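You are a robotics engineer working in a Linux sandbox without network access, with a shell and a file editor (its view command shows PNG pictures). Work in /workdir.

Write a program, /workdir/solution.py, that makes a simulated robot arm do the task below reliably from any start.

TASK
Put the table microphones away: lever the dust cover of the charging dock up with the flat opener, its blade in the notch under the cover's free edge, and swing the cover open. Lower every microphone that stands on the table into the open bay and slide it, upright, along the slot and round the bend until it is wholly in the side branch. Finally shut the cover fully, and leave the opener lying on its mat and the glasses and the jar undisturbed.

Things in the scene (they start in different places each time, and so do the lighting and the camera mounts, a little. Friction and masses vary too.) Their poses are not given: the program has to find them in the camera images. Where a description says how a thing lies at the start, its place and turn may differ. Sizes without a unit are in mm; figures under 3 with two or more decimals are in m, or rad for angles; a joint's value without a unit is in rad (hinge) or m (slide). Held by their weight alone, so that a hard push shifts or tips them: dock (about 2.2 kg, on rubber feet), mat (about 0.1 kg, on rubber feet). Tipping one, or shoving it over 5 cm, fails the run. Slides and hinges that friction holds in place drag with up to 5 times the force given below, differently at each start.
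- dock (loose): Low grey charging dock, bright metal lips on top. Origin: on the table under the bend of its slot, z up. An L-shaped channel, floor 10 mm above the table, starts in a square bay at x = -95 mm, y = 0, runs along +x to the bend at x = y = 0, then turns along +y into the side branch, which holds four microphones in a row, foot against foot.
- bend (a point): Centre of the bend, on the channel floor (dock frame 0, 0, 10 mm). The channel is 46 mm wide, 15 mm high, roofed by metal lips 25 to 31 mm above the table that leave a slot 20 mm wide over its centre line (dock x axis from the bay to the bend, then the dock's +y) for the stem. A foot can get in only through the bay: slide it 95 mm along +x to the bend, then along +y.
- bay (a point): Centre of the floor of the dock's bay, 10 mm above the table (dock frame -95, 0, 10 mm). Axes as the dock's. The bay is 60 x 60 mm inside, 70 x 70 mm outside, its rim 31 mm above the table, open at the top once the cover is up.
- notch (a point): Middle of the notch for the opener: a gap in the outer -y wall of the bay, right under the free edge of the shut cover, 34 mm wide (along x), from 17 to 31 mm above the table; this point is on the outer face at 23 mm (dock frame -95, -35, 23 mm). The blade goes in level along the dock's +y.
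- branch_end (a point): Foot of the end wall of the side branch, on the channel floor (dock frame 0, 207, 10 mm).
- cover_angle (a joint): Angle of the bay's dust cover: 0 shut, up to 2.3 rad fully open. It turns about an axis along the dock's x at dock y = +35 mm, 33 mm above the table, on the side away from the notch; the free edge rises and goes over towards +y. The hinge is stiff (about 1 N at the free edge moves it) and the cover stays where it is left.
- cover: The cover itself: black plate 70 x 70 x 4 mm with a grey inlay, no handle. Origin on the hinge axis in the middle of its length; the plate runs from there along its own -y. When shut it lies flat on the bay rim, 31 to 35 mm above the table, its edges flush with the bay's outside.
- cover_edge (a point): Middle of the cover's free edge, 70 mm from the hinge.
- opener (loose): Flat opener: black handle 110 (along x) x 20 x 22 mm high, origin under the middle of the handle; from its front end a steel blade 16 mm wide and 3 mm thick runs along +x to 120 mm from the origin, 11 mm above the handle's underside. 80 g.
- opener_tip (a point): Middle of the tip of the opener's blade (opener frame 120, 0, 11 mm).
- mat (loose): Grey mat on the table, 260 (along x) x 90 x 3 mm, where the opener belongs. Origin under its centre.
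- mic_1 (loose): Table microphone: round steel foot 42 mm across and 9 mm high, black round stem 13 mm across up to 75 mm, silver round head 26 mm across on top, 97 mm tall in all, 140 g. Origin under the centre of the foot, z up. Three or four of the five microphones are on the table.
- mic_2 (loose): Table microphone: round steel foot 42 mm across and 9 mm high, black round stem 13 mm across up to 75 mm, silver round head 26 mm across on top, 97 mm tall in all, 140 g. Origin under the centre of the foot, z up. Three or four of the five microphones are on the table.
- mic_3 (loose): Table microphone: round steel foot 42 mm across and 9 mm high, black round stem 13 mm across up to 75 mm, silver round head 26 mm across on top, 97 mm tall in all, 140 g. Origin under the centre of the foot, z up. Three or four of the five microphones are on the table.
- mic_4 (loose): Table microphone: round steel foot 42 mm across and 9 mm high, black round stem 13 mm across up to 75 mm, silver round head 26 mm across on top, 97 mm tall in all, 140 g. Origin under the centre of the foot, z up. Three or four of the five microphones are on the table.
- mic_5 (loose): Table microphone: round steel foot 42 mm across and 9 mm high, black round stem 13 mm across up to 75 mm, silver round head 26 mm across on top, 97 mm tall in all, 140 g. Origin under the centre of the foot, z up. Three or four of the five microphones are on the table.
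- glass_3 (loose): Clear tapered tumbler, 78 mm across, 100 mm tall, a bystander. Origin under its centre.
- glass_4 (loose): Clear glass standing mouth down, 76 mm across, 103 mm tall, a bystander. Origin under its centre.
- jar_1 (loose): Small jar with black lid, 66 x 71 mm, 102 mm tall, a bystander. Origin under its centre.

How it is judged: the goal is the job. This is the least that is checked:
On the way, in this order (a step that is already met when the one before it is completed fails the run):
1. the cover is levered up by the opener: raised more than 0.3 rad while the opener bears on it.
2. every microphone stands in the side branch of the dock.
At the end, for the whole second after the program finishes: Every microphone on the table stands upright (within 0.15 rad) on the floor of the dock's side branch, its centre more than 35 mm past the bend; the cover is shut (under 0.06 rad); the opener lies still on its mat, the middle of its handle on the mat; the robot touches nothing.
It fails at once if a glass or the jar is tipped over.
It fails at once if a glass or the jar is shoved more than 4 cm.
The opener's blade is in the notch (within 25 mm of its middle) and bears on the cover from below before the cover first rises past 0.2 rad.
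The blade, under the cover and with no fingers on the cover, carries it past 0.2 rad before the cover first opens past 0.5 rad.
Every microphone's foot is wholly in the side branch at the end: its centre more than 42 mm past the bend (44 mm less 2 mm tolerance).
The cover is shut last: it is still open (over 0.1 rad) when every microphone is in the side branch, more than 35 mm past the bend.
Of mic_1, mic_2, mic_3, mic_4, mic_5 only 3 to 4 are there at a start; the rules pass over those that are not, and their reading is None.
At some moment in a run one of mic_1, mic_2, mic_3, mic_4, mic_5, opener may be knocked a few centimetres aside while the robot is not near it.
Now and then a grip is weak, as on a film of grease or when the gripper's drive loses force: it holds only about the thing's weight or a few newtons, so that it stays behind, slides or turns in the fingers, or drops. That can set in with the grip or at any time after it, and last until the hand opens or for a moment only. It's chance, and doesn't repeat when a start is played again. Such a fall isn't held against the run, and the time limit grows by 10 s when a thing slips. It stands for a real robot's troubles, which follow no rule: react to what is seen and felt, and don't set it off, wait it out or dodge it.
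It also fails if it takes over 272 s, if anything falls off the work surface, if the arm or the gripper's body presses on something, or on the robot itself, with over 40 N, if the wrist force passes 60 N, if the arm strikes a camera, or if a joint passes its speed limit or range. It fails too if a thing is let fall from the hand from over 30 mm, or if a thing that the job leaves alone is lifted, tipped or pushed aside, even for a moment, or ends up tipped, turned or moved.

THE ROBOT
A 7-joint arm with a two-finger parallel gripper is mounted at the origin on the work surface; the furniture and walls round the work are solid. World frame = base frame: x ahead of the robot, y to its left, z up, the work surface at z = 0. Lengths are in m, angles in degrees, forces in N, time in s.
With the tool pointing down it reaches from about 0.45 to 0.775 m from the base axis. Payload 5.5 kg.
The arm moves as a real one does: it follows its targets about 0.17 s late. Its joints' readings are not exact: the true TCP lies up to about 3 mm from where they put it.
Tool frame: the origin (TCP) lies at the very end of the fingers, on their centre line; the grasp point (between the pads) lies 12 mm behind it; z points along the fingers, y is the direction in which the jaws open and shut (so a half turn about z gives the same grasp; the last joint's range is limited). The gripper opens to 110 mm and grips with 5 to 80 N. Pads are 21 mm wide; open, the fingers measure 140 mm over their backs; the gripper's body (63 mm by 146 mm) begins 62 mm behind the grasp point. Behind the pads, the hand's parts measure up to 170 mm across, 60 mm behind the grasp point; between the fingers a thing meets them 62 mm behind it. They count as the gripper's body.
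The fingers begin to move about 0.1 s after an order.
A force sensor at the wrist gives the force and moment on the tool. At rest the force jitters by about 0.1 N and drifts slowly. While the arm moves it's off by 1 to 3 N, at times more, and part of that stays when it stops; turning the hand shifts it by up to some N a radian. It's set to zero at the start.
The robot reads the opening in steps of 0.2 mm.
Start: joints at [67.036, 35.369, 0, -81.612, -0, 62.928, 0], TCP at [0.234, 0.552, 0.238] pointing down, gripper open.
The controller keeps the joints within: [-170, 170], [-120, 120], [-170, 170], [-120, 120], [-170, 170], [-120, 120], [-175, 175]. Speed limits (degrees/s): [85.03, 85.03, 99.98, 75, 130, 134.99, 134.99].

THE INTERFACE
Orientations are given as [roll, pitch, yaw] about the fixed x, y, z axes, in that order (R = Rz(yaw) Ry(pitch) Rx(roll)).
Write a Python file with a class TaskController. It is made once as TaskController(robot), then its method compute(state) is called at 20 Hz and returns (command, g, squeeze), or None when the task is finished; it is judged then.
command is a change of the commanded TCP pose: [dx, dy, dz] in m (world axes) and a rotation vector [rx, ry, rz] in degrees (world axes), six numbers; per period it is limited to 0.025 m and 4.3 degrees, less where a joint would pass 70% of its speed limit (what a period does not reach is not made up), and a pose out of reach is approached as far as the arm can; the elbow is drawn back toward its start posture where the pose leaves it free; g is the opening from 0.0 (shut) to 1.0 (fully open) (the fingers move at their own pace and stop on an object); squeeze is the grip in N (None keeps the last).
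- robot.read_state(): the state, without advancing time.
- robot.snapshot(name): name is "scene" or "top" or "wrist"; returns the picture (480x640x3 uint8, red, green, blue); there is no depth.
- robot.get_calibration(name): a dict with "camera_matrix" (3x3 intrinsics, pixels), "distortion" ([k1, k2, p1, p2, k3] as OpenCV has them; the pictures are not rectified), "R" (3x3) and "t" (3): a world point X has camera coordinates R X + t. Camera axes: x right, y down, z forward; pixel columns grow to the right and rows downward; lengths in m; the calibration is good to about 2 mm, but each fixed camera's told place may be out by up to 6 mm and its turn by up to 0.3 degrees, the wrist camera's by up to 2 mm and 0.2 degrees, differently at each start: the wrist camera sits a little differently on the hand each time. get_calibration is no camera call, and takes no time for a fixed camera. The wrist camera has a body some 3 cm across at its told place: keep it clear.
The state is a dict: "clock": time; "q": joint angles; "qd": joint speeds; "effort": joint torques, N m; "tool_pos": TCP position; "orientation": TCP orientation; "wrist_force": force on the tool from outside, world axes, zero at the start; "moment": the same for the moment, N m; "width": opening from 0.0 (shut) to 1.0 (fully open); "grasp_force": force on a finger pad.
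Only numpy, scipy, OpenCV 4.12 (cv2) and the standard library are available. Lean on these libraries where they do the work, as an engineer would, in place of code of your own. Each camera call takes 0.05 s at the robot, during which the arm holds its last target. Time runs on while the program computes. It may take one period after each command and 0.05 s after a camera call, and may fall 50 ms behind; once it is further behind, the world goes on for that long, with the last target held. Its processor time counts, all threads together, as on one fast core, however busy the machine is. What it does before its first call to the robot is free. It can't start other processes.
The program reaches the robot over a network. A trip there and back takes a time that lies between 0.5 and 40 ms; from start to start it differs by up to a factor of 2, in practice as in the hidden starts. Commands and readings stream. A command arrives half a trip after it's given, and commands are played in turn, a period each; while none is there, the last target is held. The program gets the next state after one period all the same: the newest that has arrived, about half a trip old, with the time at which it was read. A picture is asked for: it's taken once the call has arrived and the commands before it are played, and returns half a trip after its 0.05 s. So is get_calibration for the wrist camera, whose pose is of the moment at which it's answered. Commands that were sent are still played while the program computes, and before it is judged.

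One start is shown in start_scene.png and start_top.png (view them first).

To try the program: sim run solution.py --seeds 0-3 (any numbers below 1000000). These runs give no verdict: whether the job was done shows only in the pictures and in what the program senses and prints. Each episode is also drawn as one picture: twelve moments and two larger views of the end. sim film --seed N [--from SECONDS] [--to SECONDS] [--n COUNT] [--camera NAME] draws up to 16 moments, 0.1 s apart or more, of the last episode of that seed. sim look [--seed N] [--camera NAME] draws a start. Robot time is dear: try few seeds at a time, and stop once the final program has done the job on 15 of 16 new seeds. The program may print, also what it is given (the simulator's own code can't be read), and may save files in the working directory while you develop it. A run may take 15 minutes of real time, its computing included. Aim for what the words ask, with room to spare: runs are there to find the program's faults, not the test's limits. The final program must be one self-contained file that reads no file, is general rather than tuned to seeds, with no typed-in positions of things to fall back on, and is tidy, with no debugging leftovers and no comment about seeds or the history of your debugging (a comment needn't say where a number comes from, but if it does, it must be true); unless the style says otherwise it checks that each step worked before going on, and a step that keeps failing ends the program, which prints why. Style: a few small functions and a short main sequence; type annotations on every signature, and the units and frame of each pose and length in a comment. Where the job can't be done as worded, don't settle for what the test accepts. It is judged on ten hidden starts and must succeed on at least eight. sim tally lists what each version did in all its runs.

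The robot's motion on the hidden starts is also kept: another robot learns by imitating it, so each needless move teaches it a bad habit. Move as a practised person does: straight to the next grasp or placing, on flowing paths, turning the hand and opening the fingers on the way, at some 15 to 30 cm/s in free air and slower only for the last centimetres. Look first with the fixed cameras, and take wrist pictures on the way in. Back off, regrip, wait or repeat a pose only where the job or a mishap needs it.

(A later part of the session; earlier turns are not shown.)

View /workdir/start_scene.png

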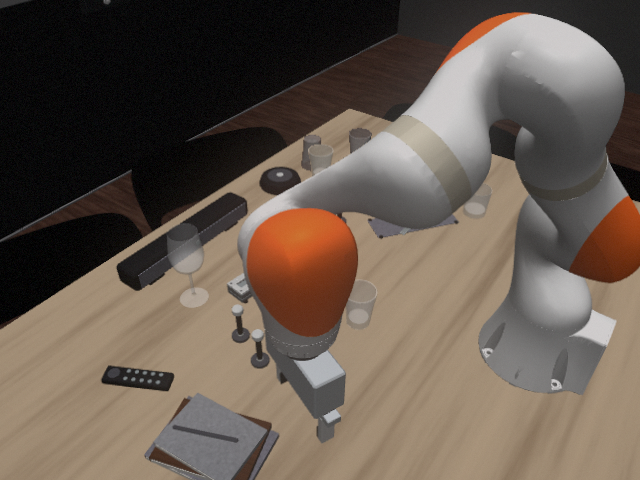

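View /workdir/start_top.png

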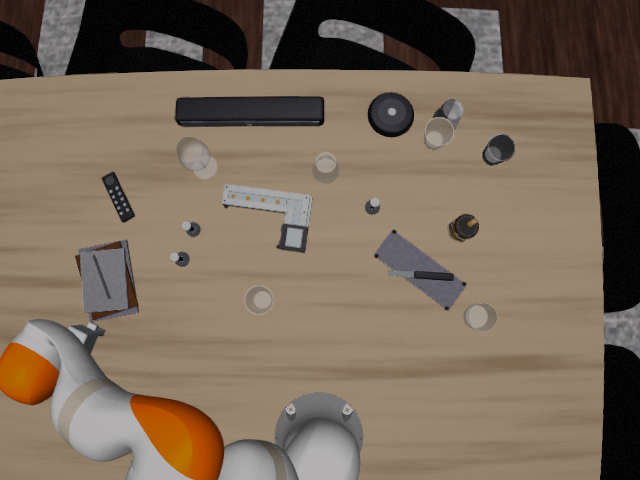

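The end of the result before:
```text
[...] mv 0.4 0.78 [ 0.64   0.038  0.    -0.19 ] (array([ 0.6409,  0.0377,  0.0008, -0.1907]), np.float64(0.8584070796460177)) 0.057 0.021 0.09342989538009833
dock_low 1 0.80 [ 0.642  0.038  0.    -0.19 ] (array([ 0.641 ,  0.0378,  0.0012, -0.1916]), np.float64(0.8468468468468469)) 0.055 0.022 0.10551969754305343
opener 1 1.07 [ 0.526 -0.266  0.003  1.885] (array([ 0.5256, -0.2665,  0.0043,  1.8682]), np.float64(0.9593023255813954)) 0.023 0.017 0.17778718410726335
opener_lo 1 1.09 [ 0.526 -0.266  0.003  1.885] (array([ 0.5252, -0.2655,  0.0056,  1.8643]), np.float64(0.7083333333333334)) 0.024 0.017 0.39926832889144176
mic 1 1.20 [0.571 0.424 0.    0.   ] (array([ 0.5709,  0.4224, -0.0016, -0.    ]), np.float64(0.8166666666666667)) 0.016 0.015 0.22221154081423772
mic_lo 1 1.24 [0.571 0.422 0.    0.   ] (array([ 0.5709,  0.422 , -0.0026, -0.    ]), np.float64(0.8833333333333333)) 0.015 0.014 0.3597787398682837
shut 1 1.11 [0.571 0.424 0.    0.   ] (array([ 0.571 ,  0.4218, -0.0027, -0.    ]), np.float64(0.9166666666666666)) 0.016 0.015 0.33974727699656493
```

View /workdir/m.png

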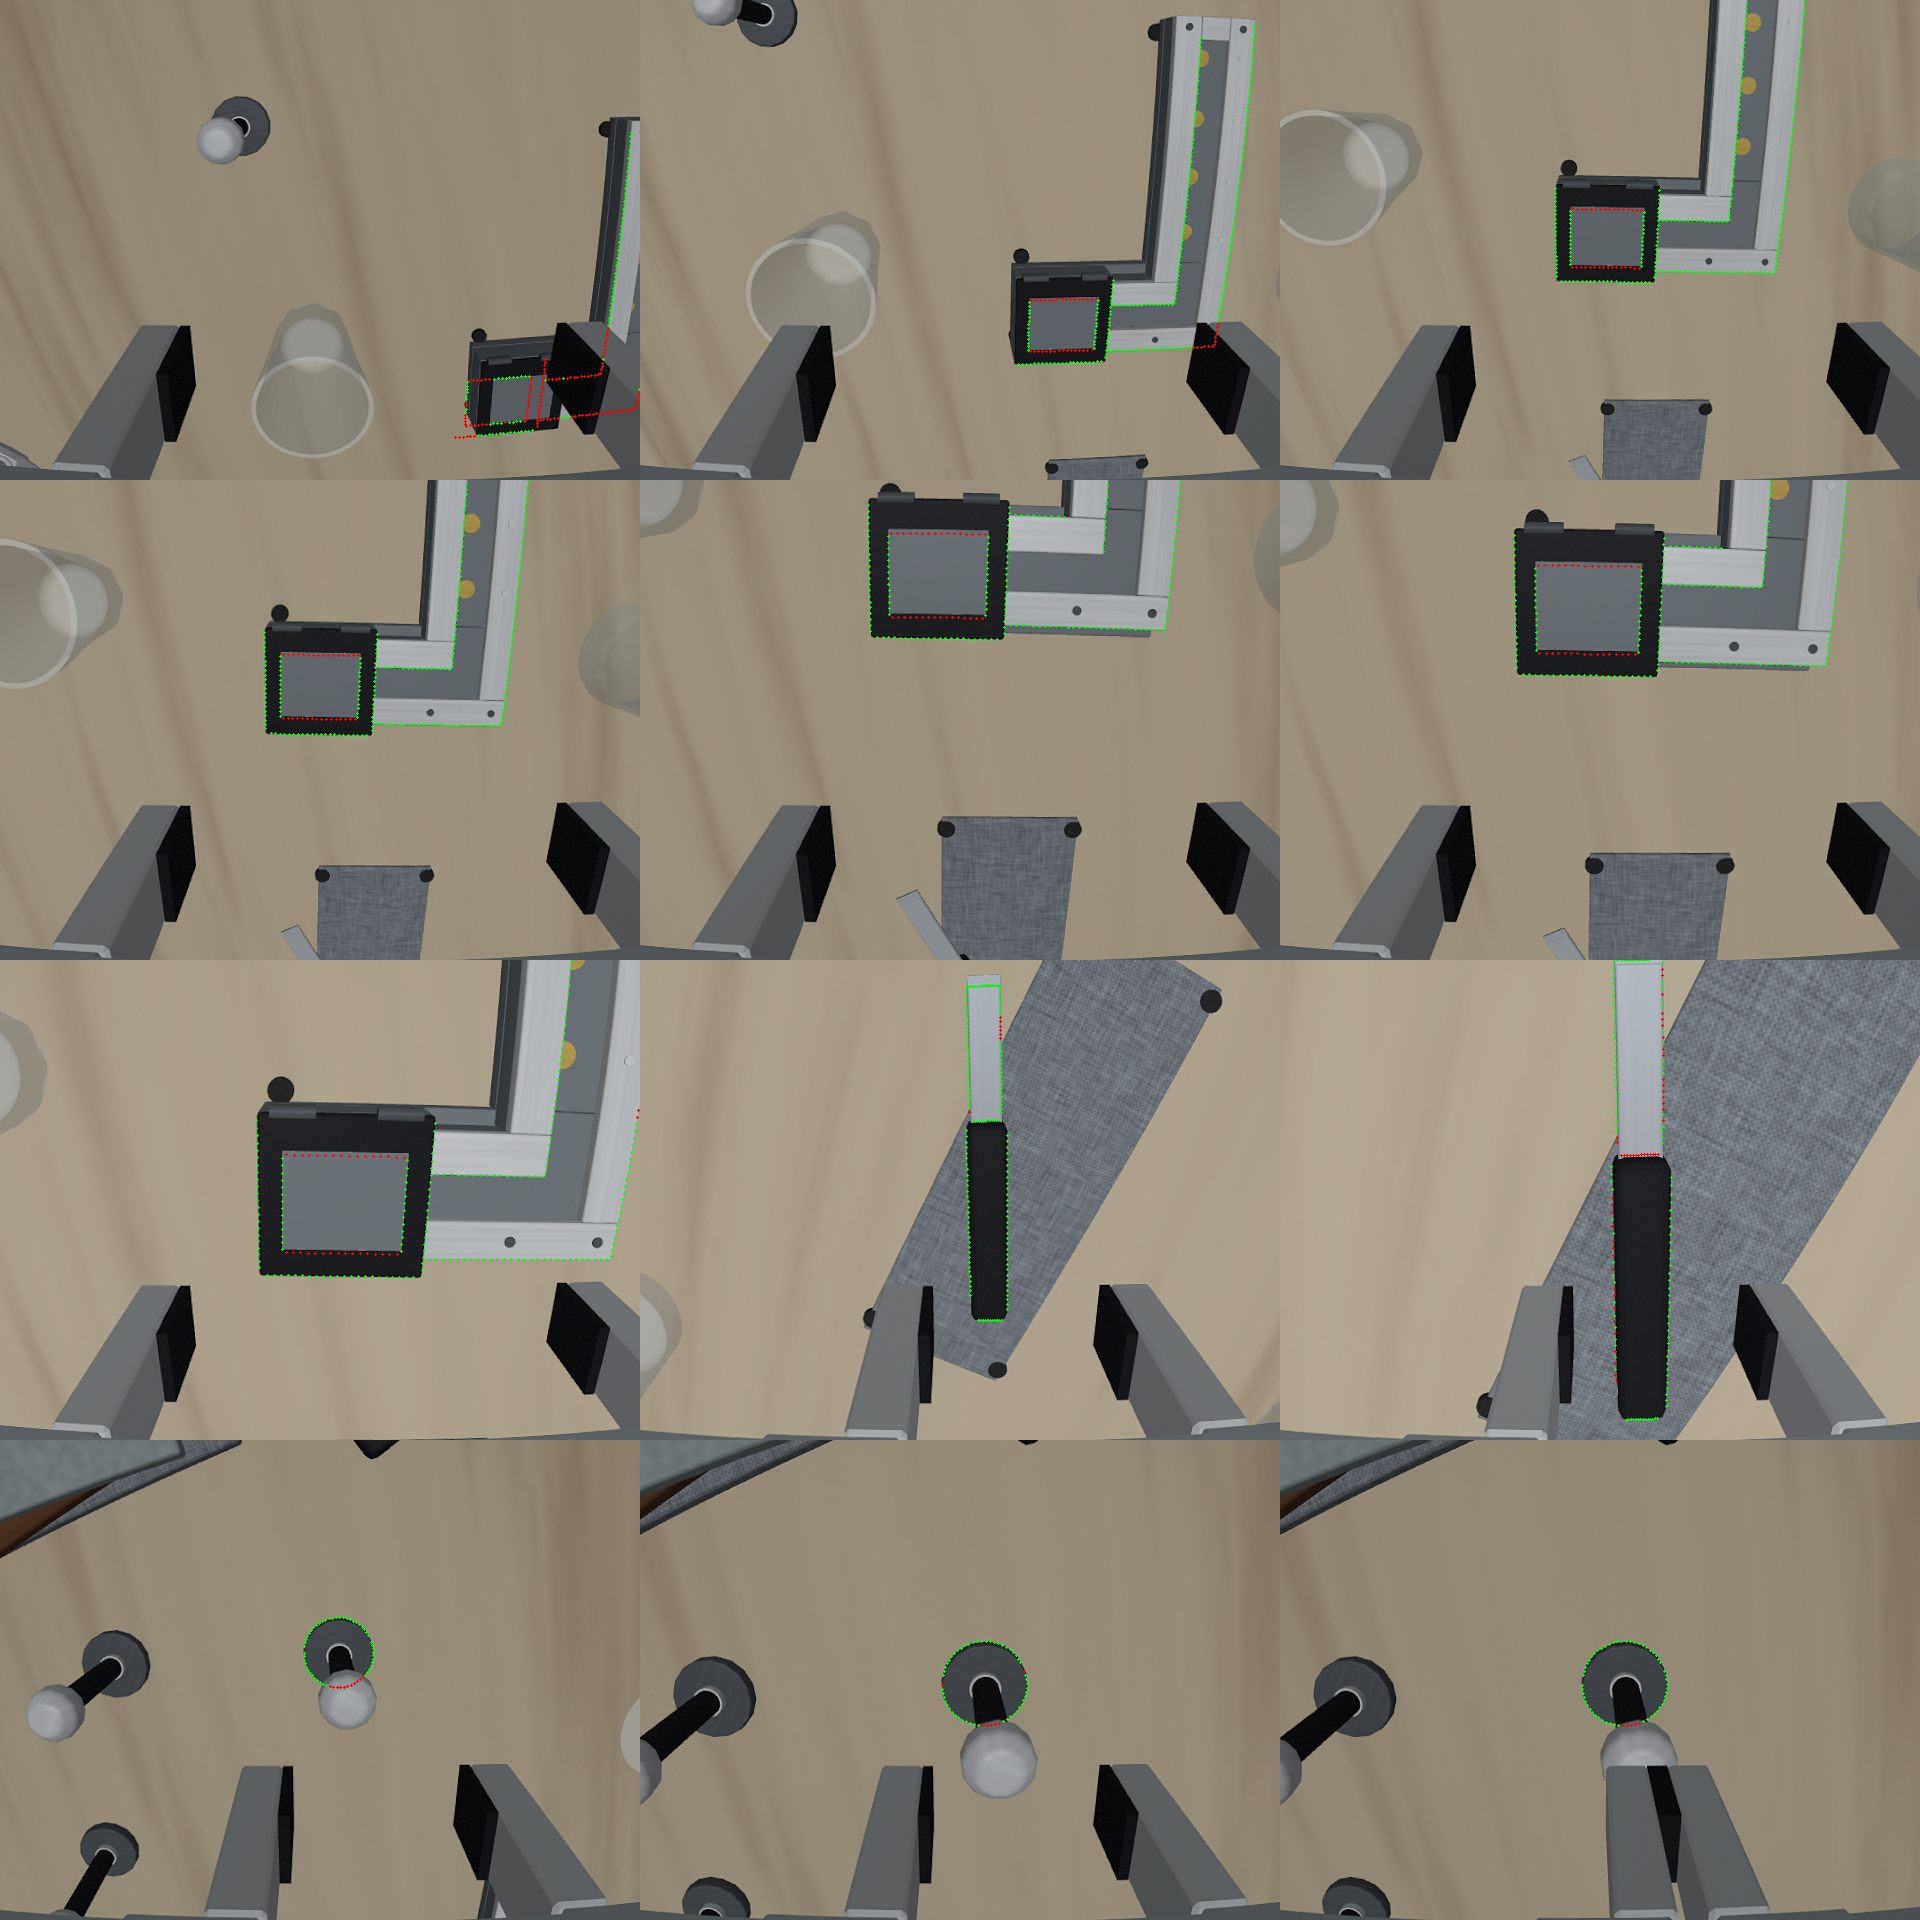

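```bash
cd /workdir; cat > solution.py <<'E'
"""Put the table microphones away in their charging dock.

Lengths are in m and angles in rad, unless a comment says mm.
A thing's Pose is [x, y, z, yaw] in the world frame. The hand frame has its origin at the TCP, x towards the
wrist camera, y along the jaws' travel and z up the fingers; its pose is [x, y, z, yaw, pitch] in the world frame.
"""
from __future__ import annotations

from collections import deque
from typing import Any, Callable, Generator, NamedTuple, Sequence

import cv2
import numpy as np
from scipy.spatial.transform import Rotation

Array = np.ndarray
Pose = np.ndarray
Steps = Generator[Array, None, Any]  # yields one TCP command per period

PERIOD = 0.05  # s
FAST, NEAR, SLIDE, TOUCH = 0.28, 0.12, 0.10, 0.015  # m/s: free air, last centimetres, in the channel, feeling
ACCEL = 0.8  # m/s^2
TURN_ARM = 0.22  # m of path that one rad of turning counts as
ELBOW_RATE = np.radians(44)  # rad/s, under the controller's cap
JAW_SPAN = 0.110
TALLEST = 0.107  # world z of the tallest things that the hand passes over
WORK_CENTRE, WORK_SPAN = np.array([0.53, 0.0]), (0.27, 0.56)  # world x, y and half sizes of the area within reach

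BAY_X, FLOOR_Z, RIM_Z = -0.095, 0.010, 0.031  # dock frame
HINGE_Y, HINGE_Z = 0.035, 0.033  # dock frame
STOW_Y = 0.057  # dock frame: where a microphone is let go; it pushes the earlier ones on, foot against foot
FOOT_LIFT = 0.0025  # of a sliding foot above the channel floor
OPEN_ANGLE = 2.1
MAT_Z = 0.003  # mat frame: its top
OPENER_GRIP = np.array([0.030, 0.0, 0.007])  # opener frame: the TCP, near the centre of mass
OPENER_TIP = np.array([0.120, 0.0, 0.011])  # opener frame
MIC_GRIP_Z = 0.074  # microphone frame: the TCP, with the pads round the head


class Mishap(Exception):
    """A step did not work."""


# ---------------------------------------------------------------- geometry

def turn(yaw: float) -> Array:
    """Rotation matrix about z."""
    return Rotation.from_rotvec([0.0, 0.0, yaw]).as_matrix()


def to_world(pose: Pose, points: Sequence) -> Array:
    """Points in the frame of a pose -> world frame."""
    return np.asarray(points, float) @ turn(pose[3]).T + pose[:3]


def to_local(pose: Pose, points: Sequence) -> Array:
    """World points -> the frame of a pose."""
    return (np.asarray(points, float) - pose[:3]) @ turn(pose[3])


def wrap(angle: float) -> float:
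    """The same angle within -pi..pi."""
    return (angle + np.pi) % (2 * np.pi) - np.pi


def apart(a: Array, b: Array) -> float:
    """Horizontal distance."""
    return float(np.linalg.norm(a[:2] - b[:2]))


# ---------------------------------------------------------------- how the things look

class Patch(NamedTuple):
    """Level shapes at height z (thing's frame) that are greyer and darker, by these weights, than their surround."""
    z: float
    inside: list[Array]
    surround: list[Array]
    grey: float
    dark: float


def box(x0: float, x1: float, y0: float, y1: float) -> Array:
    """Rectangle given in mm -> corners in m."""
    return np.array([[x0, y0], [x1, y0], [x1, y1], [x0, y1]]) / 1000


def disc(radius: float, count: int = 24) -> Array:
    """Circle about the origin given in mm -> points in m."""
    angles = np.linspace(0, 2 * np.pi, count, endpoint=False)
    return radius / 1000 * np.c_[np.cos(angles), np.sin(angles)]


def wall(x0: float, y0: float, x1: float, y1: float, top: float, bottom: float = np.nan, gap: float = 3.0) -> Array:
    """Outline of an upright face, in mm, the solid on its left -> rows [x, y, top z, bottom z, normal x, y] in m."""
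    along = np.array([x1 - x0, y1 - y0], float)
    length = np.linalg.norm(along)
    count = int(length / gap)
    xy = [x0, y0] + (np.arange(count)[:, None] + 0.5) / count * along
    return np.c_[xy / 1000, np.tile([top / 1000, bottom / 1000, along[1] / length, -along[0] / length], (count, 1))]


def rim(radius: float, top: float, bottom: float) -> Array:
    """Outline of an upright cylinder, in mm -> rows as for wall."""
    return np.c_[disc(radius, 60), np.tile([top / 1000, bottom / 1000], (60, 1)), disc(1000, 60)]


# Patches, for the coarse search; each thing's own frame, shapes in mm.
DOCK = [Patch(RIM_Z, [box(-130, -60, -35, 35), box(-60, 28, -28, 28), box(-28, 28, 28, 212)],
              [box(-145, 43, -50, 50), box(-43, 43, 50, 227)], 1.0, 0.0)]
MAT = [Patch(MAT_Z, [box(-130, 130, -45, 45)], [box(-145, 145, -60, 60)], 1.0, 0.0)]
OPENER = [Patch(0.016, [box(-55, 55, -10, 10)], [box(-65, 65, -18, 18)], 0.0, 1.5),
          Patch(0.016, [box(57, 123, -8, 8)], [box(57, 130, -14, 14)], 0.2, -0.3)]
MIC = [Patch(0.007, [disc(21)], [disc(31)], 0.5, 0.7), Patch(0.090, [disc(12)], [disc(20)], 0.3, -0.5)]

# Outlines, for the fine fit; each thing's own frame, in mm.
LIPS = np.vstack([wall(-58, -28, 28, -28, 31), wall(28, -28, 28, 210, 31), wall(-28, 210, -28, 30, 31),
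                  wall(-10, 10, -10, 200, 31), wall(10, 200, 10, -10, 31), wall(-58, 10, -10, 10, 31),
                  wall(10, -10, -58, -10, 31), wall(-30, 28, -58, 28, 31)])
SHUT_COVER = np.vstack([wall(-128, -35, -62, -35, 34.7), wall(-130, 33, -130, -33, 34.7), wall(-60, -33, -60, 33, 34.7),
                        wall(-120, -23, -70, -23, 35.3, 35.3), wall(-70, -23, -70, 19, 35.3, 35.3),
                        wall(-70, 19, -120, 19, 35.3, 35.3), wall(-120, 19, -120, -23, 35.3, 35.3)])
OPEN_BAY = np.vstack([wall(-130, 30, -130, -35, 31, gap=1.5), wall(-130, -35, -112, -35, 31), wall(-78, -35, -60, -35, 31)])
BLADE = np.vstack([wall(58, -8, 120, -8, 12.5, 9.5, 2), wall(125, -8, 125, 8, 11, 11, 1), wall(120, 8, 58, 8, 12.5, 9.5, 2)])
HANDLE = np.vstack([wall(-50, -10, 50, -10, 20, 2), wall(50, 10, -50, 10, 20, 2),
                    wall(-55, 7, -55, -7, 20, 2, 1), wall(55, -7, 55, 7, 20, 12.5, 1)])
FOOT = rim(20.45, 8.5, 0)
HEAD = rim(12.7, 93, 78)


# ---------------------------------------------------------------- vision

class View:
    """One picture with its camera (world -> camera: R X + t) and the hand's pose at that moment."""

    def __init__(self, picture: Array, camera: dict, hand: Pose) -> None:
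        self.picture = cv2.GaussianBlur(picture, (3, 3), 0.7)
        self.lens = camera["camera_matrix"], camera["distortion"]
        self.R, self.t, self.hand = camera["R"], camera["t"], hand
        self.clear = np.full(picture.shape[:2], 255, np.uint8)
        pixels = picture[::8, ::8].reshape(-1, 3).astype(np.float32)
        warm = pixels[(pixels[:, 0] > 1.1 * pixels[:, 2]) & (pixels[:, 0] > 70)]
        self.wood = np.median(warm if len(warm) > 50 else pixels, axis=0) + 15

    def project(self, points: Array) -> Array:
        """World points -> pixels."""
        return cv2.projectPoints(points, cv2.Rodrigues(self.R)[0], self.t, *self.lens)[0][:, 0]

    def hide(self, points: Array) -> None:
        """Ignore whatever lies behind the convex hull of these world points."""
        cv2.fillConvexPoly(self.clear, cv2.convexHull(self.project(points).round().astype(np.int32)), 0)

    def plan(self, corner: Array, size: tuple[int, int], step: float, z: float) -> Array:
        """Greyness and darkness, against the wood, of the world plane at height z, on a grid from corner (x, y)."""
        plane = self.R @ np.array([[step, 0, corner[0]], [0, step, corner[1]], [0, 0, z]])
        plane[:, 2] += self.t
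        maps = cv2.initUndistortRectifyMap(*self.lens, np.linalg.inv(plane), np.eye(3), size, cv2.CV_16SC2)
        red, green, blue = cv2.split((cv2.remap(self.picture, *maps, cv2.INTER_LINEAR) + np.float32(15)) / self.wood)
        seen = cv2.remap(self.clear, *maps, cv2.INTER_LINEAR) == 255
        tint = max(float(np.log(self.wood[0] / self.wood[2])), 0.1)
        grey = np.clip(np.log(blue / red) / (0.6 * tint) - 0.25, 0, 1)
        dark = np.clip(1.6 * (1 - (red + green + blue) / 3), -0.3, 1)
        return cv2.merge([grey * seen, dark * seen])


def template(patches: list[Patch], yaw: float, step: float, half: int) -> Array:
    """Filter that gives the contrast of the patches, turned by yaw, on a plan with cells of size step."""
    weights = np.zeros((2 * half + 1, 2 * half + 1, 2), np.float32)
    to_cells = turn(yaw)[:2, :2].T / step
    for patch in patches:
        inside, whole = np.zeros((2, *weights.shape[:2]), np.uint8)
        for mask, shapes in ((inside, patch.inside), (whole, patch.surround)):
            for shape in shapes:
                cv2.fillConvexPoly(mask, ((shape @ to_cells + half) * 16).round().astype(np.int32), 1, shift=4)
        surround = whole > inside
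        weights += (inside / inside.sum() - surround / surround.sum())[..., None] * [patch.grey, patch.dark]
    return weights


def search(view: View, model: list[Patch], centre: Array, span: float | tuple[float, float], yaws: Sequence[float],
           step: float, z: float = 0.0) -> list[tuple[float, Pose]]:
    """Scores and poses of the best matches within span of centre (world x, y), for a thing standing at height z."""
    half = int(max(np.linalg.norm(shape, axis=1).max() for patch in model for shape in patch.surround) / step) + 1
    cells = (np.ones(2) * span / step).astype(int)
    corner = centre[:2] - (cells + half) * step
    scores = 0.0
    for level in {patch.z for patch in model}:
        plan = view.plan(corner, tuple(2 * (cells + half) + 1), step, z + level)
        layer = [patch for patch in model if patch.z == level]
        scores += np.array([cv2.matchTemplate(plan, template(layer, yaw, step, half), cv2.TM_CCORR) for yaw in yaws])
    best = scores.max(axis=0)
    rows, columns = np.nonzero(best == cv2.dilate(best, np.ones((2 * int(0.03 / step) + 1,) * 2, np.uint8)))
    order = np.argsort(-best[rows, columns])[:8]
    return [(float(best[i, j]), np.r_[corner + (np.array([j, i]) + half) * step, z, yaws[scores[:, i, j].argmax()]])
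            for i, j in zip(rows[order], columns[order])]


def locate(view: View, model: list[Patch], centre: Array, span: float | tuple[float, float], step: float) -> tuple[float, Pose]:
    """Score and pose of a thing that may lie at any yaw: a search on cells of size step, then a finer one."""
    _, rough = search(view, model, centre, span, np.radians(np.arange(-180, 180, 10)), step)[0]
    return search(view, model, rough, 0.018, rough[3] + np.radians(np.arange(-6, 7, 2)), 0.003)[0]


def edge_offsets(view: View, pixels: Array, normals: Array, reach: int) -> Array:
    """Distance in pixels, along each normal, to the likeliest edge within reach; nan where there is none."""
    steps = np.arange(-reach - 2, reach + 3)
    grid = (pixels[:, None] + steps[None, :, None] * normals[:, None]).astype(np.float32)
    profile = cv2.remap(view.picture, grid, None, cv2.INTER_LINEAR).astype(np.float32)
    slope = np.linalg.norm(profile[:, 2:] - profile[:, :-2], axis=2)
    peak = (slope[:, 1:-1] >= slope[:, 2:]) & (slope[:, 1:-1] >= slope[:, :-2]) & (slope[:, 1:-1] > 7)
    merit = peak * np.sqrt(slope[:, 1:-1]) * np.exp(-0.5 * (steps[2:-2] / (0.7 * reach)) ** 2)
    i, k = np.arange(len(pixels)), merit.argmax(axis=1)
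    before, top, after = slope[i, k], slope[i, k + 1], slope[i, k + 2]
    between = 0.5 * (after - before) / np.maximum(2 * top - before - after, 1e-3)
    return np.where(peak[i, k], steps[k + 2] + between, np.nan)


def fit(view: View, outline: Array, guess: Pose, slack: Sequence[float],
        reaches: Sequence[int] = (10, 6, 3, 2)) -> tuple[float, Pose]:
    """Fit an outline to the picture's edges -> (share of it that lies on an edge, pose). slack: doubt in the guess."""
    facing = ((to_local(guess, -view.R.T @ view.t)[:2] - outline[:, :2]) * outline[:, 4:]).sum(axis=1) > 0
    points = np.c_[outline[:, :2], np.where(facing, outline[:, 3], outline[:, 2])]
    tangents = 0.001 * np.c_[-outline[:, 5], outline[:, 4], np.zeros(len(outline))]
    points, tangents = (rows[np.isfinite(points[:, 2])] for rows in (points, tangents))
    pose, prior = guess.copy(), np.asarray(slack) ** -2.0
    for reach in reaches:
        pixels = view.project(to_world(pose, points))
        normals = (view.project(to_world(pose, points + tangents)) - pixels) @ [[0, 1], [-1, 0]]
        normals /= np.linalg.norm(normals, axis=1, keepdims=True)
        seen = cv2.remap(view.clear, pixels[None].astype(np.float32), None, cv2.INTER_NEAREST)[0] > 0
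        offsets = edge_offsets(view, pixels, normals, reach)
        found = seen & np.isfinite(offsets)
        moved = np.array([view.project(to_world(pose + 1e-4 * axis, points)) for axis in np.eye(4)])
        jacobian, offsets = (((moved - pixels) * normals).sum(axis=2).T / 1e-4)[found], offsets[found]
        change = np.zeros(4)
        for scale in reach / np.array([1, 2, 4, 4]):
            weighted = jacobian.T / (1 + ((offsets - jacobian @ change) / scale) ** 2) ** 2
            change = np.linalg.solve(weighted @ jacobian + np.diag(prior), weighted @ offsets + prior * (guess - pose))
        pose += change
    return (np.abs(offsets - jacobian @ change) < 1).sum() / max(seen.sum(), 30), pose


# ---------------------------------------------------------------- motion

class Stop(NamedTuple):
    """A point on the hand's way: TCP (world), yaw, speed on the leg to it, how early its corner is rounded, pitch."""
    at: Array
    yaw: float
    speed: float = FAST
    rounding: float = 0.0
    pitch: float = 0.0


def above(point: Array, z: float) -> Array:
    """The point over this one at world height z."""
    return np.array([point[0], point[1], z])


def rounded_path(start: Array, stops: Sequence[Stop]) -> tuple[Array, Array, Array]:
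    """Closely spaced hand poses through the stops, their distance along the way, and the speed allowed at each."""
    scale = np.array([1, 1, 1, TURN_ARM, TURN_ARM])
    knots = np.array([start] + [np.r_[stop.at, stop.yaw, stop.pitch] for stop in stops]) * scale
    legs = np.diff(knots, axis=0)
    lengths = np.maximum(np.linalg.norm(legs, axis=1), 1e-9)
    points, speeds = [knots[:1]], [[stops[0].speed]]
    for i, stop in enumerate(stops):
        j = min(i + 1, len(stops) - 1)
        cut = min(stop.rounding, np.linalg.norm(knots[i + 1] - points[-1][-1]), 0.6 * lengths[j]) if j > i else 0.0
        enter, leave = knots[i + 1] - cut * legs[i] / lengths[i], knots[i + 1] + cut * legs[j] / lengths[j]
        u = np.linspace(0, 1, 40)[1:, None]
        points += [points[-1][-1] * (1 - u) + enter * u, (1 - u) ** 2 * enter + 2 * u * (1 - u) * knots[i + 1] + u ** 2 * leave]
        speeds += [np.full(len(u), stop.speed), np.linspace(stop.speed, stops[j].speed, len(u))]
    points, speeds = np.vstack(points), np.concatenate(speeds)
    distance = np.r_[0, np.cumsum(np.linalg.norm(np.diff(points, axis=0), axis=1))]
    even = np.linspace(0, max(distance[-1], 1e-6), int(distance[-1] / 0.001) + 4)
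    poses = np.column_stack([np.interp(even, distance, column) for column in (points / scale).T])
    return poses, even, np.interp(even, distance, speeds)


def elbow_angle(poses: Array) -> Array:
    """Bend of the elbow at these hand poses: shoulder 0.36 up, links 0.42 and 0.40, wrist 0.2835 behind the TCP."""
    wrists = poses[:, :3] + Rotation.from_euler("ZY", poses[:, 3:]).apply([0, 0, 0.2835]) - [0, 0, 0.36]
    return np.arccos(np.clip(((wrists ** 2).sum(axis=1) - 0.42 ** 2 - 0.40 ** 2) / (2 * 0.42 * 0.40), -1, 1))


def trajectory(start: Array, stops: Sequence[Stop], first_speed: float, last_speed: float) -> Array:
    """Hand poses, one per period, along the rounded path, within the limits of speed and acceleration."""
    poses, distance, speed = rounded_path(start, stops)
    bend = np.linalg.norm(np.gradient(np.gradient(poses[:, :3], distance, axis=0), distance, axis=0), axis=1)
    elbow = np.abs(np.gradient(elbow_angle(poses), distance))
    square = np.minimum.reduce([speed ** 2, 1.5 * ACCEL / (bend + 1e-6), (ELBOW_RATE / (elbow + 1e-6)) ** 2])
    square[[0, -1]] = np.minimum(square[[0, -1]], [first_speed ** 2, last_speed ** 2])
    gain = 2 * ACCEL * distance
    square = np.minimum.accumulate(square - gain) + gain
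    speed = np.sqrt(np.maximum(np.minimum.accumulate((square + gain)[::-1])[::-1] - gain, 1e-8))
    times = np.r_[0, np.cumsum(2 * np.diff(distance) / (speed[1:] + speed[:-1]))]
    ticks = np.linspace(0, times[-1], int(np.ceil(times[-1] / PERIOD)) + 1)[1:]
    return np.column_stack([np.interp(ticks, times, column) for column in poses.T])


def hand_rotation(state: dict) -> Rotation:
    """Hand frame -> world, as read."""
    return Rotation.from_euler("xyz", state["orientation"], degrees=True) * Rotation.from_rotvec([0, np.pi, 0])


class Hand:
    """The commanded hand, its readings and its cameras."""

    def __init__(self, robot: Any) -> None:
        self.robot = robot
        self.states: deque[dict] = deque([robot.read_state()], maxlen=3)
        self.rotation = hand_rotation(self.state)
        self.pose = np.r_[self.state["tool_pos"], self.rotation.as_euler("ZYX")[:2]]
        self.speed = 0.0  # m/s at the end of the last move
        self.gap, self.squeeze = JAW_SPAN, 40.0  # m, N
        self.lens = robot.get_calibration("wrist")
        self.mount_R = self.lens["R"] @ self.rotation.as_matrix()  # hand frame -> camera
        self.mount_t = self.lens["R"] @ self.pose[:3] + self.lens["t"]

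    @property
    def state(self) -> dict:
        return self.states[-1]

    @property
    def width(self) -> float:
        return self.state["width"] * JAW_SPAN

    def record(self, state: dict) -> None:
        if state["clock"] > self.state["clock"] + 0.01:
            self.states.append(state)

    def step_to(self, pose: Array) -> Array:
        """The command that makes this hand pose the target."""
        rotation = Rotation.from_euler("ZY", pose[3:])
        command = np.r_[pose[:3] - self.pose[:3], (rotation * self.rotation.inv()).as_rotvec(degrees=True)]
        self.pose, self.rotation = pose, rotation
        return command

    def move(self, stops: Sequence[Stop], last_speed: float = 0.0, until: Callable[[], bool] = lambda: False) -> Steps:
        """Flow through the stops. Returns True if `until` cut the move short."""
        for pose in trajectory(self.pose, stops, self.speed, last_speed):
            if until():
                yield from self.halt()
                return True
            yield self.step_to(pose)
        self.speed = last_speed
        return False

    def halt(self) -> Steps:
        """Take the target back to where the lagging arm is."""
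        self.speed = 0.0
        back = self.state["tool_pos"] - self.pose[:3]
        count = int(np.linalg.norm(back) / 0.012) + 1
        for _ in range(count):
            yield self.step_to(self.pose + np.r_[back / count, 0, 0])

    def wait(self, seconds: float) -> Steps:
        self.speed = 0.0
        for _ in range(round(seconds / PERIOD)):
            yield np.zeros(6)

    def grip(self, thickness: float, squeeze: float) -> Steps:
        """Close on a thing this thick."""
        yield from self.wait(0.1)
        self.gap, self.squeeze = 0.0, squeeze
        yield from self.wait(0.25)
        for _ in range(12):
            if abs(self.states[-1]["width"] - self.states[-2]["width"]) * JAW_SPAN < 0.0005:
                break
            yield from self.wait(PERIOD)
        if abs(self.width - thickness) > 0.004:
            raise Mishap(f"the fingers closed to {self.width * 1000:.0f} mm, not {thickness * 1000:.0f} mm")

    def release(self, gap: float) -> Steps:
        yield from self.wait(0.15)
        self.gap = gap
        yield from self.wait(0.25)

    def look_from_top(self) -> View:
        return View(self.robot.snapshot("top"), self.robot.get_calibration("top"), self.pose)

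    def look(self) -> View:
        """Wrist picture, with the hand's pose interpolated to the moment it was taken; the fingers are masked."""
        picture = self.robot.snapshot("wrist")
        self.record(self.robot.read_state())
        ages = [state["clock"] - self.state["clock"] + PERIOD for state in self.states]
        turned = hand_rotation(self.state)
        readings = [np.r_[s["tool_pos"], (hand_rotation(s) * turned.inv()).as_rotvec()] for s in self.states]
        reading = np.polyfit(ages, readings, len(ages) - 1)[-1]
        position, rotation = reading[:3], Rotation.from_rotvec(reading[3:]) * turned
        R = self.mount_R @ rotation.as_matrix().T
        view = View(picture, {**self.lens, "R": R, "t": self.mount_t - R @ position},
                    np.r_[position, rotation.as_euler("ZYX")[0]])
        for side in (-1, 1):
            finger = [[x, side * (self.width / 2 + y), z] for x in (-0.014, 0.014) for y in (-0.003, 0.019) for z in (-0.003, 0.06)]
            view.hide(position + rotation.apply(finger))
        view.clear[-20:] = 0  # the gripper's body
        return view


# ---------------------------------------------------------------- the job

class Scene:
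    """Where the things are thought to be (world poses), first from the top camera."""

    def __init__(self, view: View) -> None:
        dock_score, self.dock = locate(view, DOCK, WORK_CENTRE, WORK_SPAN, 0.010)
        mat_score, self.mat = locate(view, MAT, WORK_CENTRE, WORK_SPAN, 0.010)
        opener_score, self.opener = locate(view, OPENER, self.mat, 0.13, 0.005)
        found = search(view, MIC, WORK_CENTRE, WORK_SPAN, [0.0], 0.003)[:4]
        self.mics = [pose for score, pose in found if score > 0.8]
        print("scene", dock_score, self.dock, mat_score, self.mat, opener_score, self.opener, found)
        if min(dock_score, mat_score) < 0.6 or opener_score < 0.4 or len(self.mics) < 3:
            raise Mishap("the top camera does not show the dock, the mat, the opener and three microphones")

    def in_dock(self, x: float, y: float, z: float) -> Array:
        return to_world(self.dock, [x, y, z])

    @property
    def along_branch(self) -> float:
        """The hand's yaw at the dock: camera towards the dock's +y, jaws across the branch."""
        return wrap(self.dock[3] + np.pi / 2)


def pressing(hand: Hand, limit: float) -> Callable[[], bool]:
    """A test for the wrist force having changed by more than limit (N) from now."""
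    zero = np.mean([state["wrist_force"] for state in hand.states], axis=0)
    return lambda: np.linalg.norm(hand.state["wrist_force"] - zero) > limit


def survey_dock(hand: Hand, scene: Scene) -> Steps:
    """Measure the dock while flying over it towards the opener."""
    hand.gap = 0.05
    yield from hand.move([Stop(scene.in_dock(BAY_X + 0.025, 0.0, 0.19), scene.along_branch)], last_speed=FAST)
    view = hand.look()
    _, rough = search(view, DOCK, scene.dock, 0.024, [scene.dock[3]], 0.003)[0]
    share, scene.dock = fit(view, np.vstack([LIPS, SHUT_COVER]), rough, [0.02, 0.02, 0.004, 0.1])
    print("dock", share, scene.dock)


def pick_opener(hand: Hand, scene: Scene) -> Steps:
    grip, yaw = to_world(scene.opener, OPENER_GRIP), wrap(scene.opener[3])
    yield from hand.move([Stop(above(grip, 0.15), yaw, rounding=0.05), Stop(above(grip, 0.10), yaw)], last_speed=0.2)
    view = hand.look()
    score, rough = search(view, OPENER, scene.opener, 0.03, [yaw], 0.002, MAT_Z)[0]
    share, opener = fit(view, np.vstack([BLADE, HANDLE]), rough, [0.02, 0.02, 0.003, 0.1])
    print("opener", score, share, opener)
    scene.opener = np.r_[opener[:2], MAT_Z, opener[3]]
    grip, yaw = to_world(scene.opener, OPENER_GRIP), wrap(opener[3])
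    yield from hand.move([Stop(above(grip, 0.04), yaw, 0.2, 0.02), Stop(grip, yaw, NEAR)])
    yield from hand.grip(0.020, 70)


def blade_in_hand(hand: Hand) -> None:
    view = hand.look()
    guess = np.r_[to_world(view.hand, -OPENER_GRIP), view.hand[3]]
    share, pose = fit(view, BLADE, guess, [0.003, 0.003, 0.01, 0.02])
    print("blade", share, to_local(view.hand, pose[:3]) + OPENER_GRIP, pose[3] - guess[3])


def open_cover(hand: Hand, scene: Scene) -> Steps:
    yaw, reach = scene.along_branch, OPENER_TIP - OPENER_GRIP
    level = np.r_[scene.dock[:2], 0.0, scene.dock[3]]

    def tip_at(y: float, z: float) -> Array:
        return to_world(level, [BAY_X, y - reach[0], z - reach[2]])

    def arc(first: float, last: float, speed: float) -> list[Stop]:
        return [Stop(tip_at(HINGE_Y - 0.054 * np.cos(a), HINGE_Z + 0.054 * np.sin(a)), yaw, speed, 0.005)
                for a in np.linspace(first, last, 8)]

    yield from hand.move([Stop(above(hand.pose, 0.05), hand.pose[3], rounding=0.03), Stop(tip_at(-0.07, 0.05), yaw, rounding=0.03),
                          Stop(tip_at(-0.065, 0.024), yaw, NEAR, 0.01), Stop(tip_at(-0.052, 0.024), yaw, NEAR)], last_speed=0.05)
    blade_in_hand(hand)
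    if (yield from hand.move([Stop(tip_at(-0.019, 0.024), yaw, 0.06, 0.003), *arc(-0.05, 0.5, 0.06)], 0.06, pressing(hand, 18))):
        raise Mishap("blocked")
    blade_in_hand(hand)
    if (yield from hand.move(arc(0.65, OPEN_ANGLE, SLIDE), 0, pressing(hand, 18))):
        raise Mishap("blocked")
    blade_in_hand(hand)


def lay_opener(hand: Hand, scene: Scene) -> Steps:
    yaw = hand.pose[3] + wrap(2 * (scene.mat[3] - hand.pose[3])) / 2
    scene.opener = np.r_[scene.mat[:2], MAT_Z, yaw]
    grip = to_world(scene.opener, OPENER_GRIP)
    yield from hand.move([Stop(above(grip, 0.07), yaw, rounding=0.05), Stop(above(grip, 0.025), yaw), Stop(grip + [0, 0, 0.0007], yaw, 0.06)])
    yield from hand.release(0.05)


def pick_mic(hand: Hand, scene: Scene, mic: Pose) -> Steps:
    yaw = scene.along_branch
    yield from hand.move([Stop(above(hand.pose, 0.15), hand.pose[3], rounding=0.035), Stop(above(mic, 0.16), yaw, rounding=0.04),
                          Stop(above(mic, 0.125), yaw)], last_speed=NEAR)
    view = hand.look()
    score, rough = search(view, MIC, mic, 0.03, [0.0], 0.002)[0]
    share, mic = fit(view, FOOT, rough, [0.02, 0.02, 0.005, 1e-4])
    print("mic", score, share, mic, fit(view, HEAD, mic, [0.02, 0.02, 0.005, 1e-4]))
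    yield from hand.move([Stop(above(mic, 0.10), yaw, NEAR, 0.01), Stop(above(mic, MIC_GRIP_Z), yaw, NEAR)])
    yield from hand.grip(0.026, 50)


def foot_in_hand(view: View) -> Array:
    share, foot = fit(view, FOOT, np.r_[to_world(view.hand, [0, 0, -MIC_GRIP_Z]), 0.0], [0.005, 0.005, 0.01, 1e-4])
    print("foot", share, to_local(view.hand, foot[:3]))
    return to_local(view.hand, foot[:3])


def stow_mic(hand: Hand, scene: Scene) -> Steps:
    yaw, high = scene.along_branch, TALLEST + 0.012 + MIC_GRIP_Z
    bay = scene.in_dock(BAY_X, 0, 0)
    yield from hand.move([Stop(above(hand.pose, high), hand.pose[3], rounding=0.04), Stop(above(bay, high), yaw, rounding=0.04),
                          Stop(above(bay, 0.06 + MIC_GRIP_Z), yaw, 0.2)], last_speed=NEAR)
    view = hand.look()
    share, scene.dock = fit(view, np.vstack([LIPS, OPEN_BAY]), scene.dock, [0.005, 0.005, 0.002, 0.02])
    print("dock", share, scene.dock)
    offset = turn(yaw) @ foot_in_hand(view)
    print("chain", scene.dock[2] - offset[2] - MIC_GRIP_Z)

    def foot_at(x: float, y: float, lift: float = FOOT_LIFT) -> Array:
        return scene.in_dock(x, y, FLOOR_Z + lift) - offset

    yield from hand.move([Stop(foot_at(BAY_X, 0, 0.025), yaw, NEAR, 0.01), Stop(foot_at(BAY_X, 0, 0.010), yaw, 0.07)], last_speed=0.07)
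    if (yield from hand.move([Stop(foot_at(BAY_X, 0), yaw, 0.05, 0.003), Stop(foot_at(-0.075, 0), yaw, 0.06, 0.005), Stop(foot_at(0, 0), yaw, SLIDE, 0.010),
                              Stop(foot_at(0, STOW_Y - 0.01), yaw, 0.07, 0.005), Stop(foot_at(0, STOW_Y, 0.001), yaw, 0.07)], until=pressing(hand, 18))):
        raise Mishap("jam")
    yield from hand.release(0.05)
    hand.look()
    hand.look_from_top()


def shut_cover(hand: Hand, scene: Scene) -> Steps:
    yaw = scene.along_branch
    level = np.r_[scene.dock[:2], 0.0, scene.dock[3]]
    arc = [to_world(level, [BAY_X, HINGE_Y + 0.0105 - 0.058 * np.cos(a), HINGE_Z + 0.002 + 0.058 * np.sin(a)]) for a in np.linspace(2.2, 0.15, 12)]
    behind = to_world(level, [BAY_X, 0.108, 0.078])
    yield from hand.move([Stop(above(hand.pose, 0.125), yaw, 0.2)], last_speed=0.15)
    hand.look()
    hand.gap = 0.0
    yield from hand.move([Stop(above(hand.pose, 0.135), yaw, rounding=0.01), Stop(above(behind, 0.13), yaw, rounding=0.03), Stop(behind, yaw, 0.15, 0.01)], last_speed=NEAR)
    if (yield from hand.move([Stop(point, yaw, NEAR, 0.005) for point in arc], TOUCH, pressing(hand, 25))):
        raise Mishap("blocked")
    yield from hand.move([Stop(above(hand.pose, 0.029), yaw, TOUCH)], until=pressing(hand, 12))
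    print("pressed", hand.pose, scene.dock)
    yield from hand.move([Stop(above(hand.pose, 0.11), yaw)])
    view = hand.look()
    print("shut", fit(view, SHUT_COVER, scene.dock, [0.005, 0.005, 0.005, 0.02]))
    hand.look_from_top()


def job(hand: Hand) -> Steps:
    scene = Scene(hand.look_from_top())
    yield from survey_dock(hand, scene)
    yield from pick_opener(hand, scene)
    yield from open_cover(hand, scene)
    yield from lay_opener(hand, scene)
    while scene.mics:
        scene.mics.sort(key=lambda mic: apart(mic, hand.pose))
        yield from pick_mic(hand, scene, scene.mics.pop(0))
        yield from stow_mic(hand, scene)
    yield from shut_cover(hand, scene)


class TaskController:
    def __init__(self, robot: Any) -> None:
        cv2.setNumThreads(1)
        self.hand = Hand(robot)
        self.steps = job(self.hand)

    def compute(self, state: dict) -> tuple[Array, float, float] | None:
        self.hand.record(state)
        try:
            return next(self.steps), self.hand.gap / JAW_SPAN, self.hand.squeeze
        except StopIteration:
            print("Done.")
        except Mishap as mishap:
            print(f"Stopped: {mishap}.")
        return None
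E
cat > tail.py <<'E'

# ---- development recorder
import pickle, time as _t
np.set_printoptions(precision=4, suppress=True, linewidth=200)
_Base = TaskController
_LOG, _VIEWS = [], []
_vi = View.__init__
def _init(self, picture, camera, hand):
    _vi(self, picture, camera, hand); _VIEWS.append(dict(t=_LOG[-1][0]['clock'] if _LOG else 0, im=picture, cam=camera, hand=hand, clear=self.clear))
View.__init__ = _init
def _where(g):
    out=[]
    while g is not None and getattr(g,'gi_frame',None) is not None:
        out.append(g.gi_code.co_name); g=g.gi_yieldfrom
    return '/'.join(out[1:])
class TaskController(_Base):
    def compute(self, state):
        _LOG.append([state, self.hand.pose.copy(), self.hand.gap, _where(self.steps)])
        try: out = super().compute(state)
        except Exception:
            import traceback; print(traceback.format_exc()); out=None
        if out is not None and 'inject' in globals(): out = inject(self, state, out, _LOG[-1][3])
        if out is None:
            name=f'/workdir/d/run_{_t.time_ns()%10**12}.pkl'; print(name); pickle.dump((_LOG,_VIEWS), open(name,'wb'))
        return out
E
cat > show.py <<'E'
import pickle,sys,numpy as np,cv2
log,views=pickle.load(open(sys.argv[1],'rb'))
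t0,t1=(float(sys.argv[2]),float(sys.argv[3])) if len(sys.argv)>3 else (0,999)
I=[]
for i,v in enumerate(views):
    if not t0<=v['t']<=t1: continue
    im=v['im'][...,::-1].copy();cv2.putText(im,'%d t=%.1f'%(i,v['t']),(5,20),0,.7,(0,0,255),2);I.append(im)
n=4 if len(I)>9 else 3
while len(I)%n or not I:I.append(np.zeros((480,640,3),'u1'))
M=np.vstack([np.hstack(I[i:i+n]) for i in range(0,len(I),n)]);cv2.imwrite('m.png',cv2.resize(M,None,fx=3/n,fy=3/n,interpolation=cv2.INTER_AREA))
L=[l for l in log if t0<=l[0]['clock']<=t1];T=np.array([l[0]['clock'] for l in L]);W=1900
P=np.array([l[0]['tool_pos'] for l in L]);sp=np.r_[0,np.linalg.norm(np.diff(P,axis=0),axis=1)/np.maximum(np.diff(T),1e-3)]
rows=[('F',np.array([l[0]['wrist_force'] for l in L]),-20,20,5),('M',np.array([l[0]['moment'] for l in L]),-2,2,.5),('speed,z',np.c_[sp,P[:,2]],0,.35,.05),('width mm, grasp N',np.array([[l[0]['width']*110,l[0]['grasp_force']] for l in L]),0,90,10)]
G=[]
for name,A,lo,hi,d in rows:
    g=np.full((260,W,3),255,'u1');X=(T-T[0])/(T[-1]-T[0])*W
    for y in np.arange(lo,hi,d):Y=int((hi-y)/(hi-lo)*260);cv2.line(g,(0,Y),(W,Y),(220,)*3);cv2.putText(g,'%g'%round(y,2),(0,Y),0,.35,0)
    for t in np.arange(np.ceil(T[0]),T[-1],2 if T[-1]-T[0]>25 else 1):x=int((t-T[0])/(T[-1]-T[0])*W);cv2.line(g,(x,0),(x,260),(220,)*3);cv2.putText(g,'%g'%t,(x,255),0,.35,0)
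    for k in range(A.shape[1]):cv2.polylines(g,[np.c_[X,(hi-A[:,k])/(hi-lo)*260].astype('i4')],0,[(0,0,255),(0,160,0),(255,0,0)][k])
    cv2.putText(g,name,(40,15),0,.5,0);G.append(g)
cv2.imwrite('m2.png',np.vstack(G))
E
cat > dev.sh <<'E'
cat solution.py tail.py $2 > dev.py; sim run dev.py --seeds $1
E
time sh dev.sh 0
```

```text
seed 0: ran (42.98 s, 0.54 s of it while the program computed)
  peaks (forces smoothed over 0.04 s; joint_speed as a share of its limit): {'wrist_N': 50.35, 'joint_speed': 0.51}
  printed:
    scene 0.8505499958992004 [ 0.64    0.036   0.     -0.2094] 0.897648811340332 [ 0.54   -0.236   0.     -1.7453] 1.0076347589492798 [ 0.525 -0.266  0.     1.85 ] [(1.0397419929504395, array([0.575, 0.423, 0.   , 0.   ])), (1.0273878574371338, array([0.44 , 0.441, 0.   , 0.   ])), (0.9488654136657715, array([0.392, 0.312, 0.   , 0.   ])), (0.6670151352882385, array([0.617, 0.555, 0.   , 0.   ]))]
    dock 0.9675090252707581 [ 0.6407  0.0373  0.0008 -0.1925]
    opener 1.0734306573867798 0.9476744186046512 [ 0.5255 -0.2666  0.0042  1.8678]
    blade 1.0 [ 0.0011 -0.0016 -0.0043] -0.005436236108176118
    blade 0.5769230769230769 [-0.     -0.0016 -0.0047] -0.005793881023972602
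    blade 0.6794871794871795 [-0.     -0.0022 -0.0063] -0.008553220159118524
    mic 1.1977245807647705 0.8833333333333333 [ 0.3892  0.3096  0.0016 -0.    ] (np.float64(0.85), array([ 0.389 ,  0.3046, -0.0102,  0.    ]))
    dock 0.972972972972973 [ 0.6408  0.0377  0.0015 -0.1919]
    foot 0.7636363636363637 [-0.0005 -0.0003 -0.0742]
    chain 0.0016849065727174983
    mic 1.2227497100830078 0.8 [ 0.5709  0.4234  0.0021 -0.    ] (np.float64(0.8833333333333333), array([ 0.5707,  0.4187, -0.0092,  0.    ]))
    dock 0.9139784946236559 [ 0.6407  0.0376  0.0014 -0.192 ]
    foot 0.8367346938775511 [-0.0078 -0.0011 -0.0712]
    chain -0.001413792401884939
    mic 1.1835134029388428 0.8166666666666667 [ 0.4354  0.4402  0.0019 -0.    ] (np.float64(0.8333333333333334), array([ 0.435 ,  0.4354, -0.0094,  0.    ]))
    dock 0.8736263736263736 [ 0.6428  0.0414  0.0014 -0.1833]
    foot 0.7636363636363637 [-0.0005 -0.0001 -0.0733]
    chain 0.0007117191111814802
    pressed [0.5473 0.0469 0.0357 1.3875 0.    ] [ 0.6428  0.0414  0.0014 -0.1833]
    shut (np.float64(0.9622641509433962), array([ 0.6431,  0.042 ,  0.0011, -0.1828]))
    Done.
    /workdir/d/run_662453294918.pkl
seed 0 drawn, picture: /workdir/pics/film_18_0.png
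1 run

real	2m6.776s
user	0m0.065s
sys	0m0.024s
```

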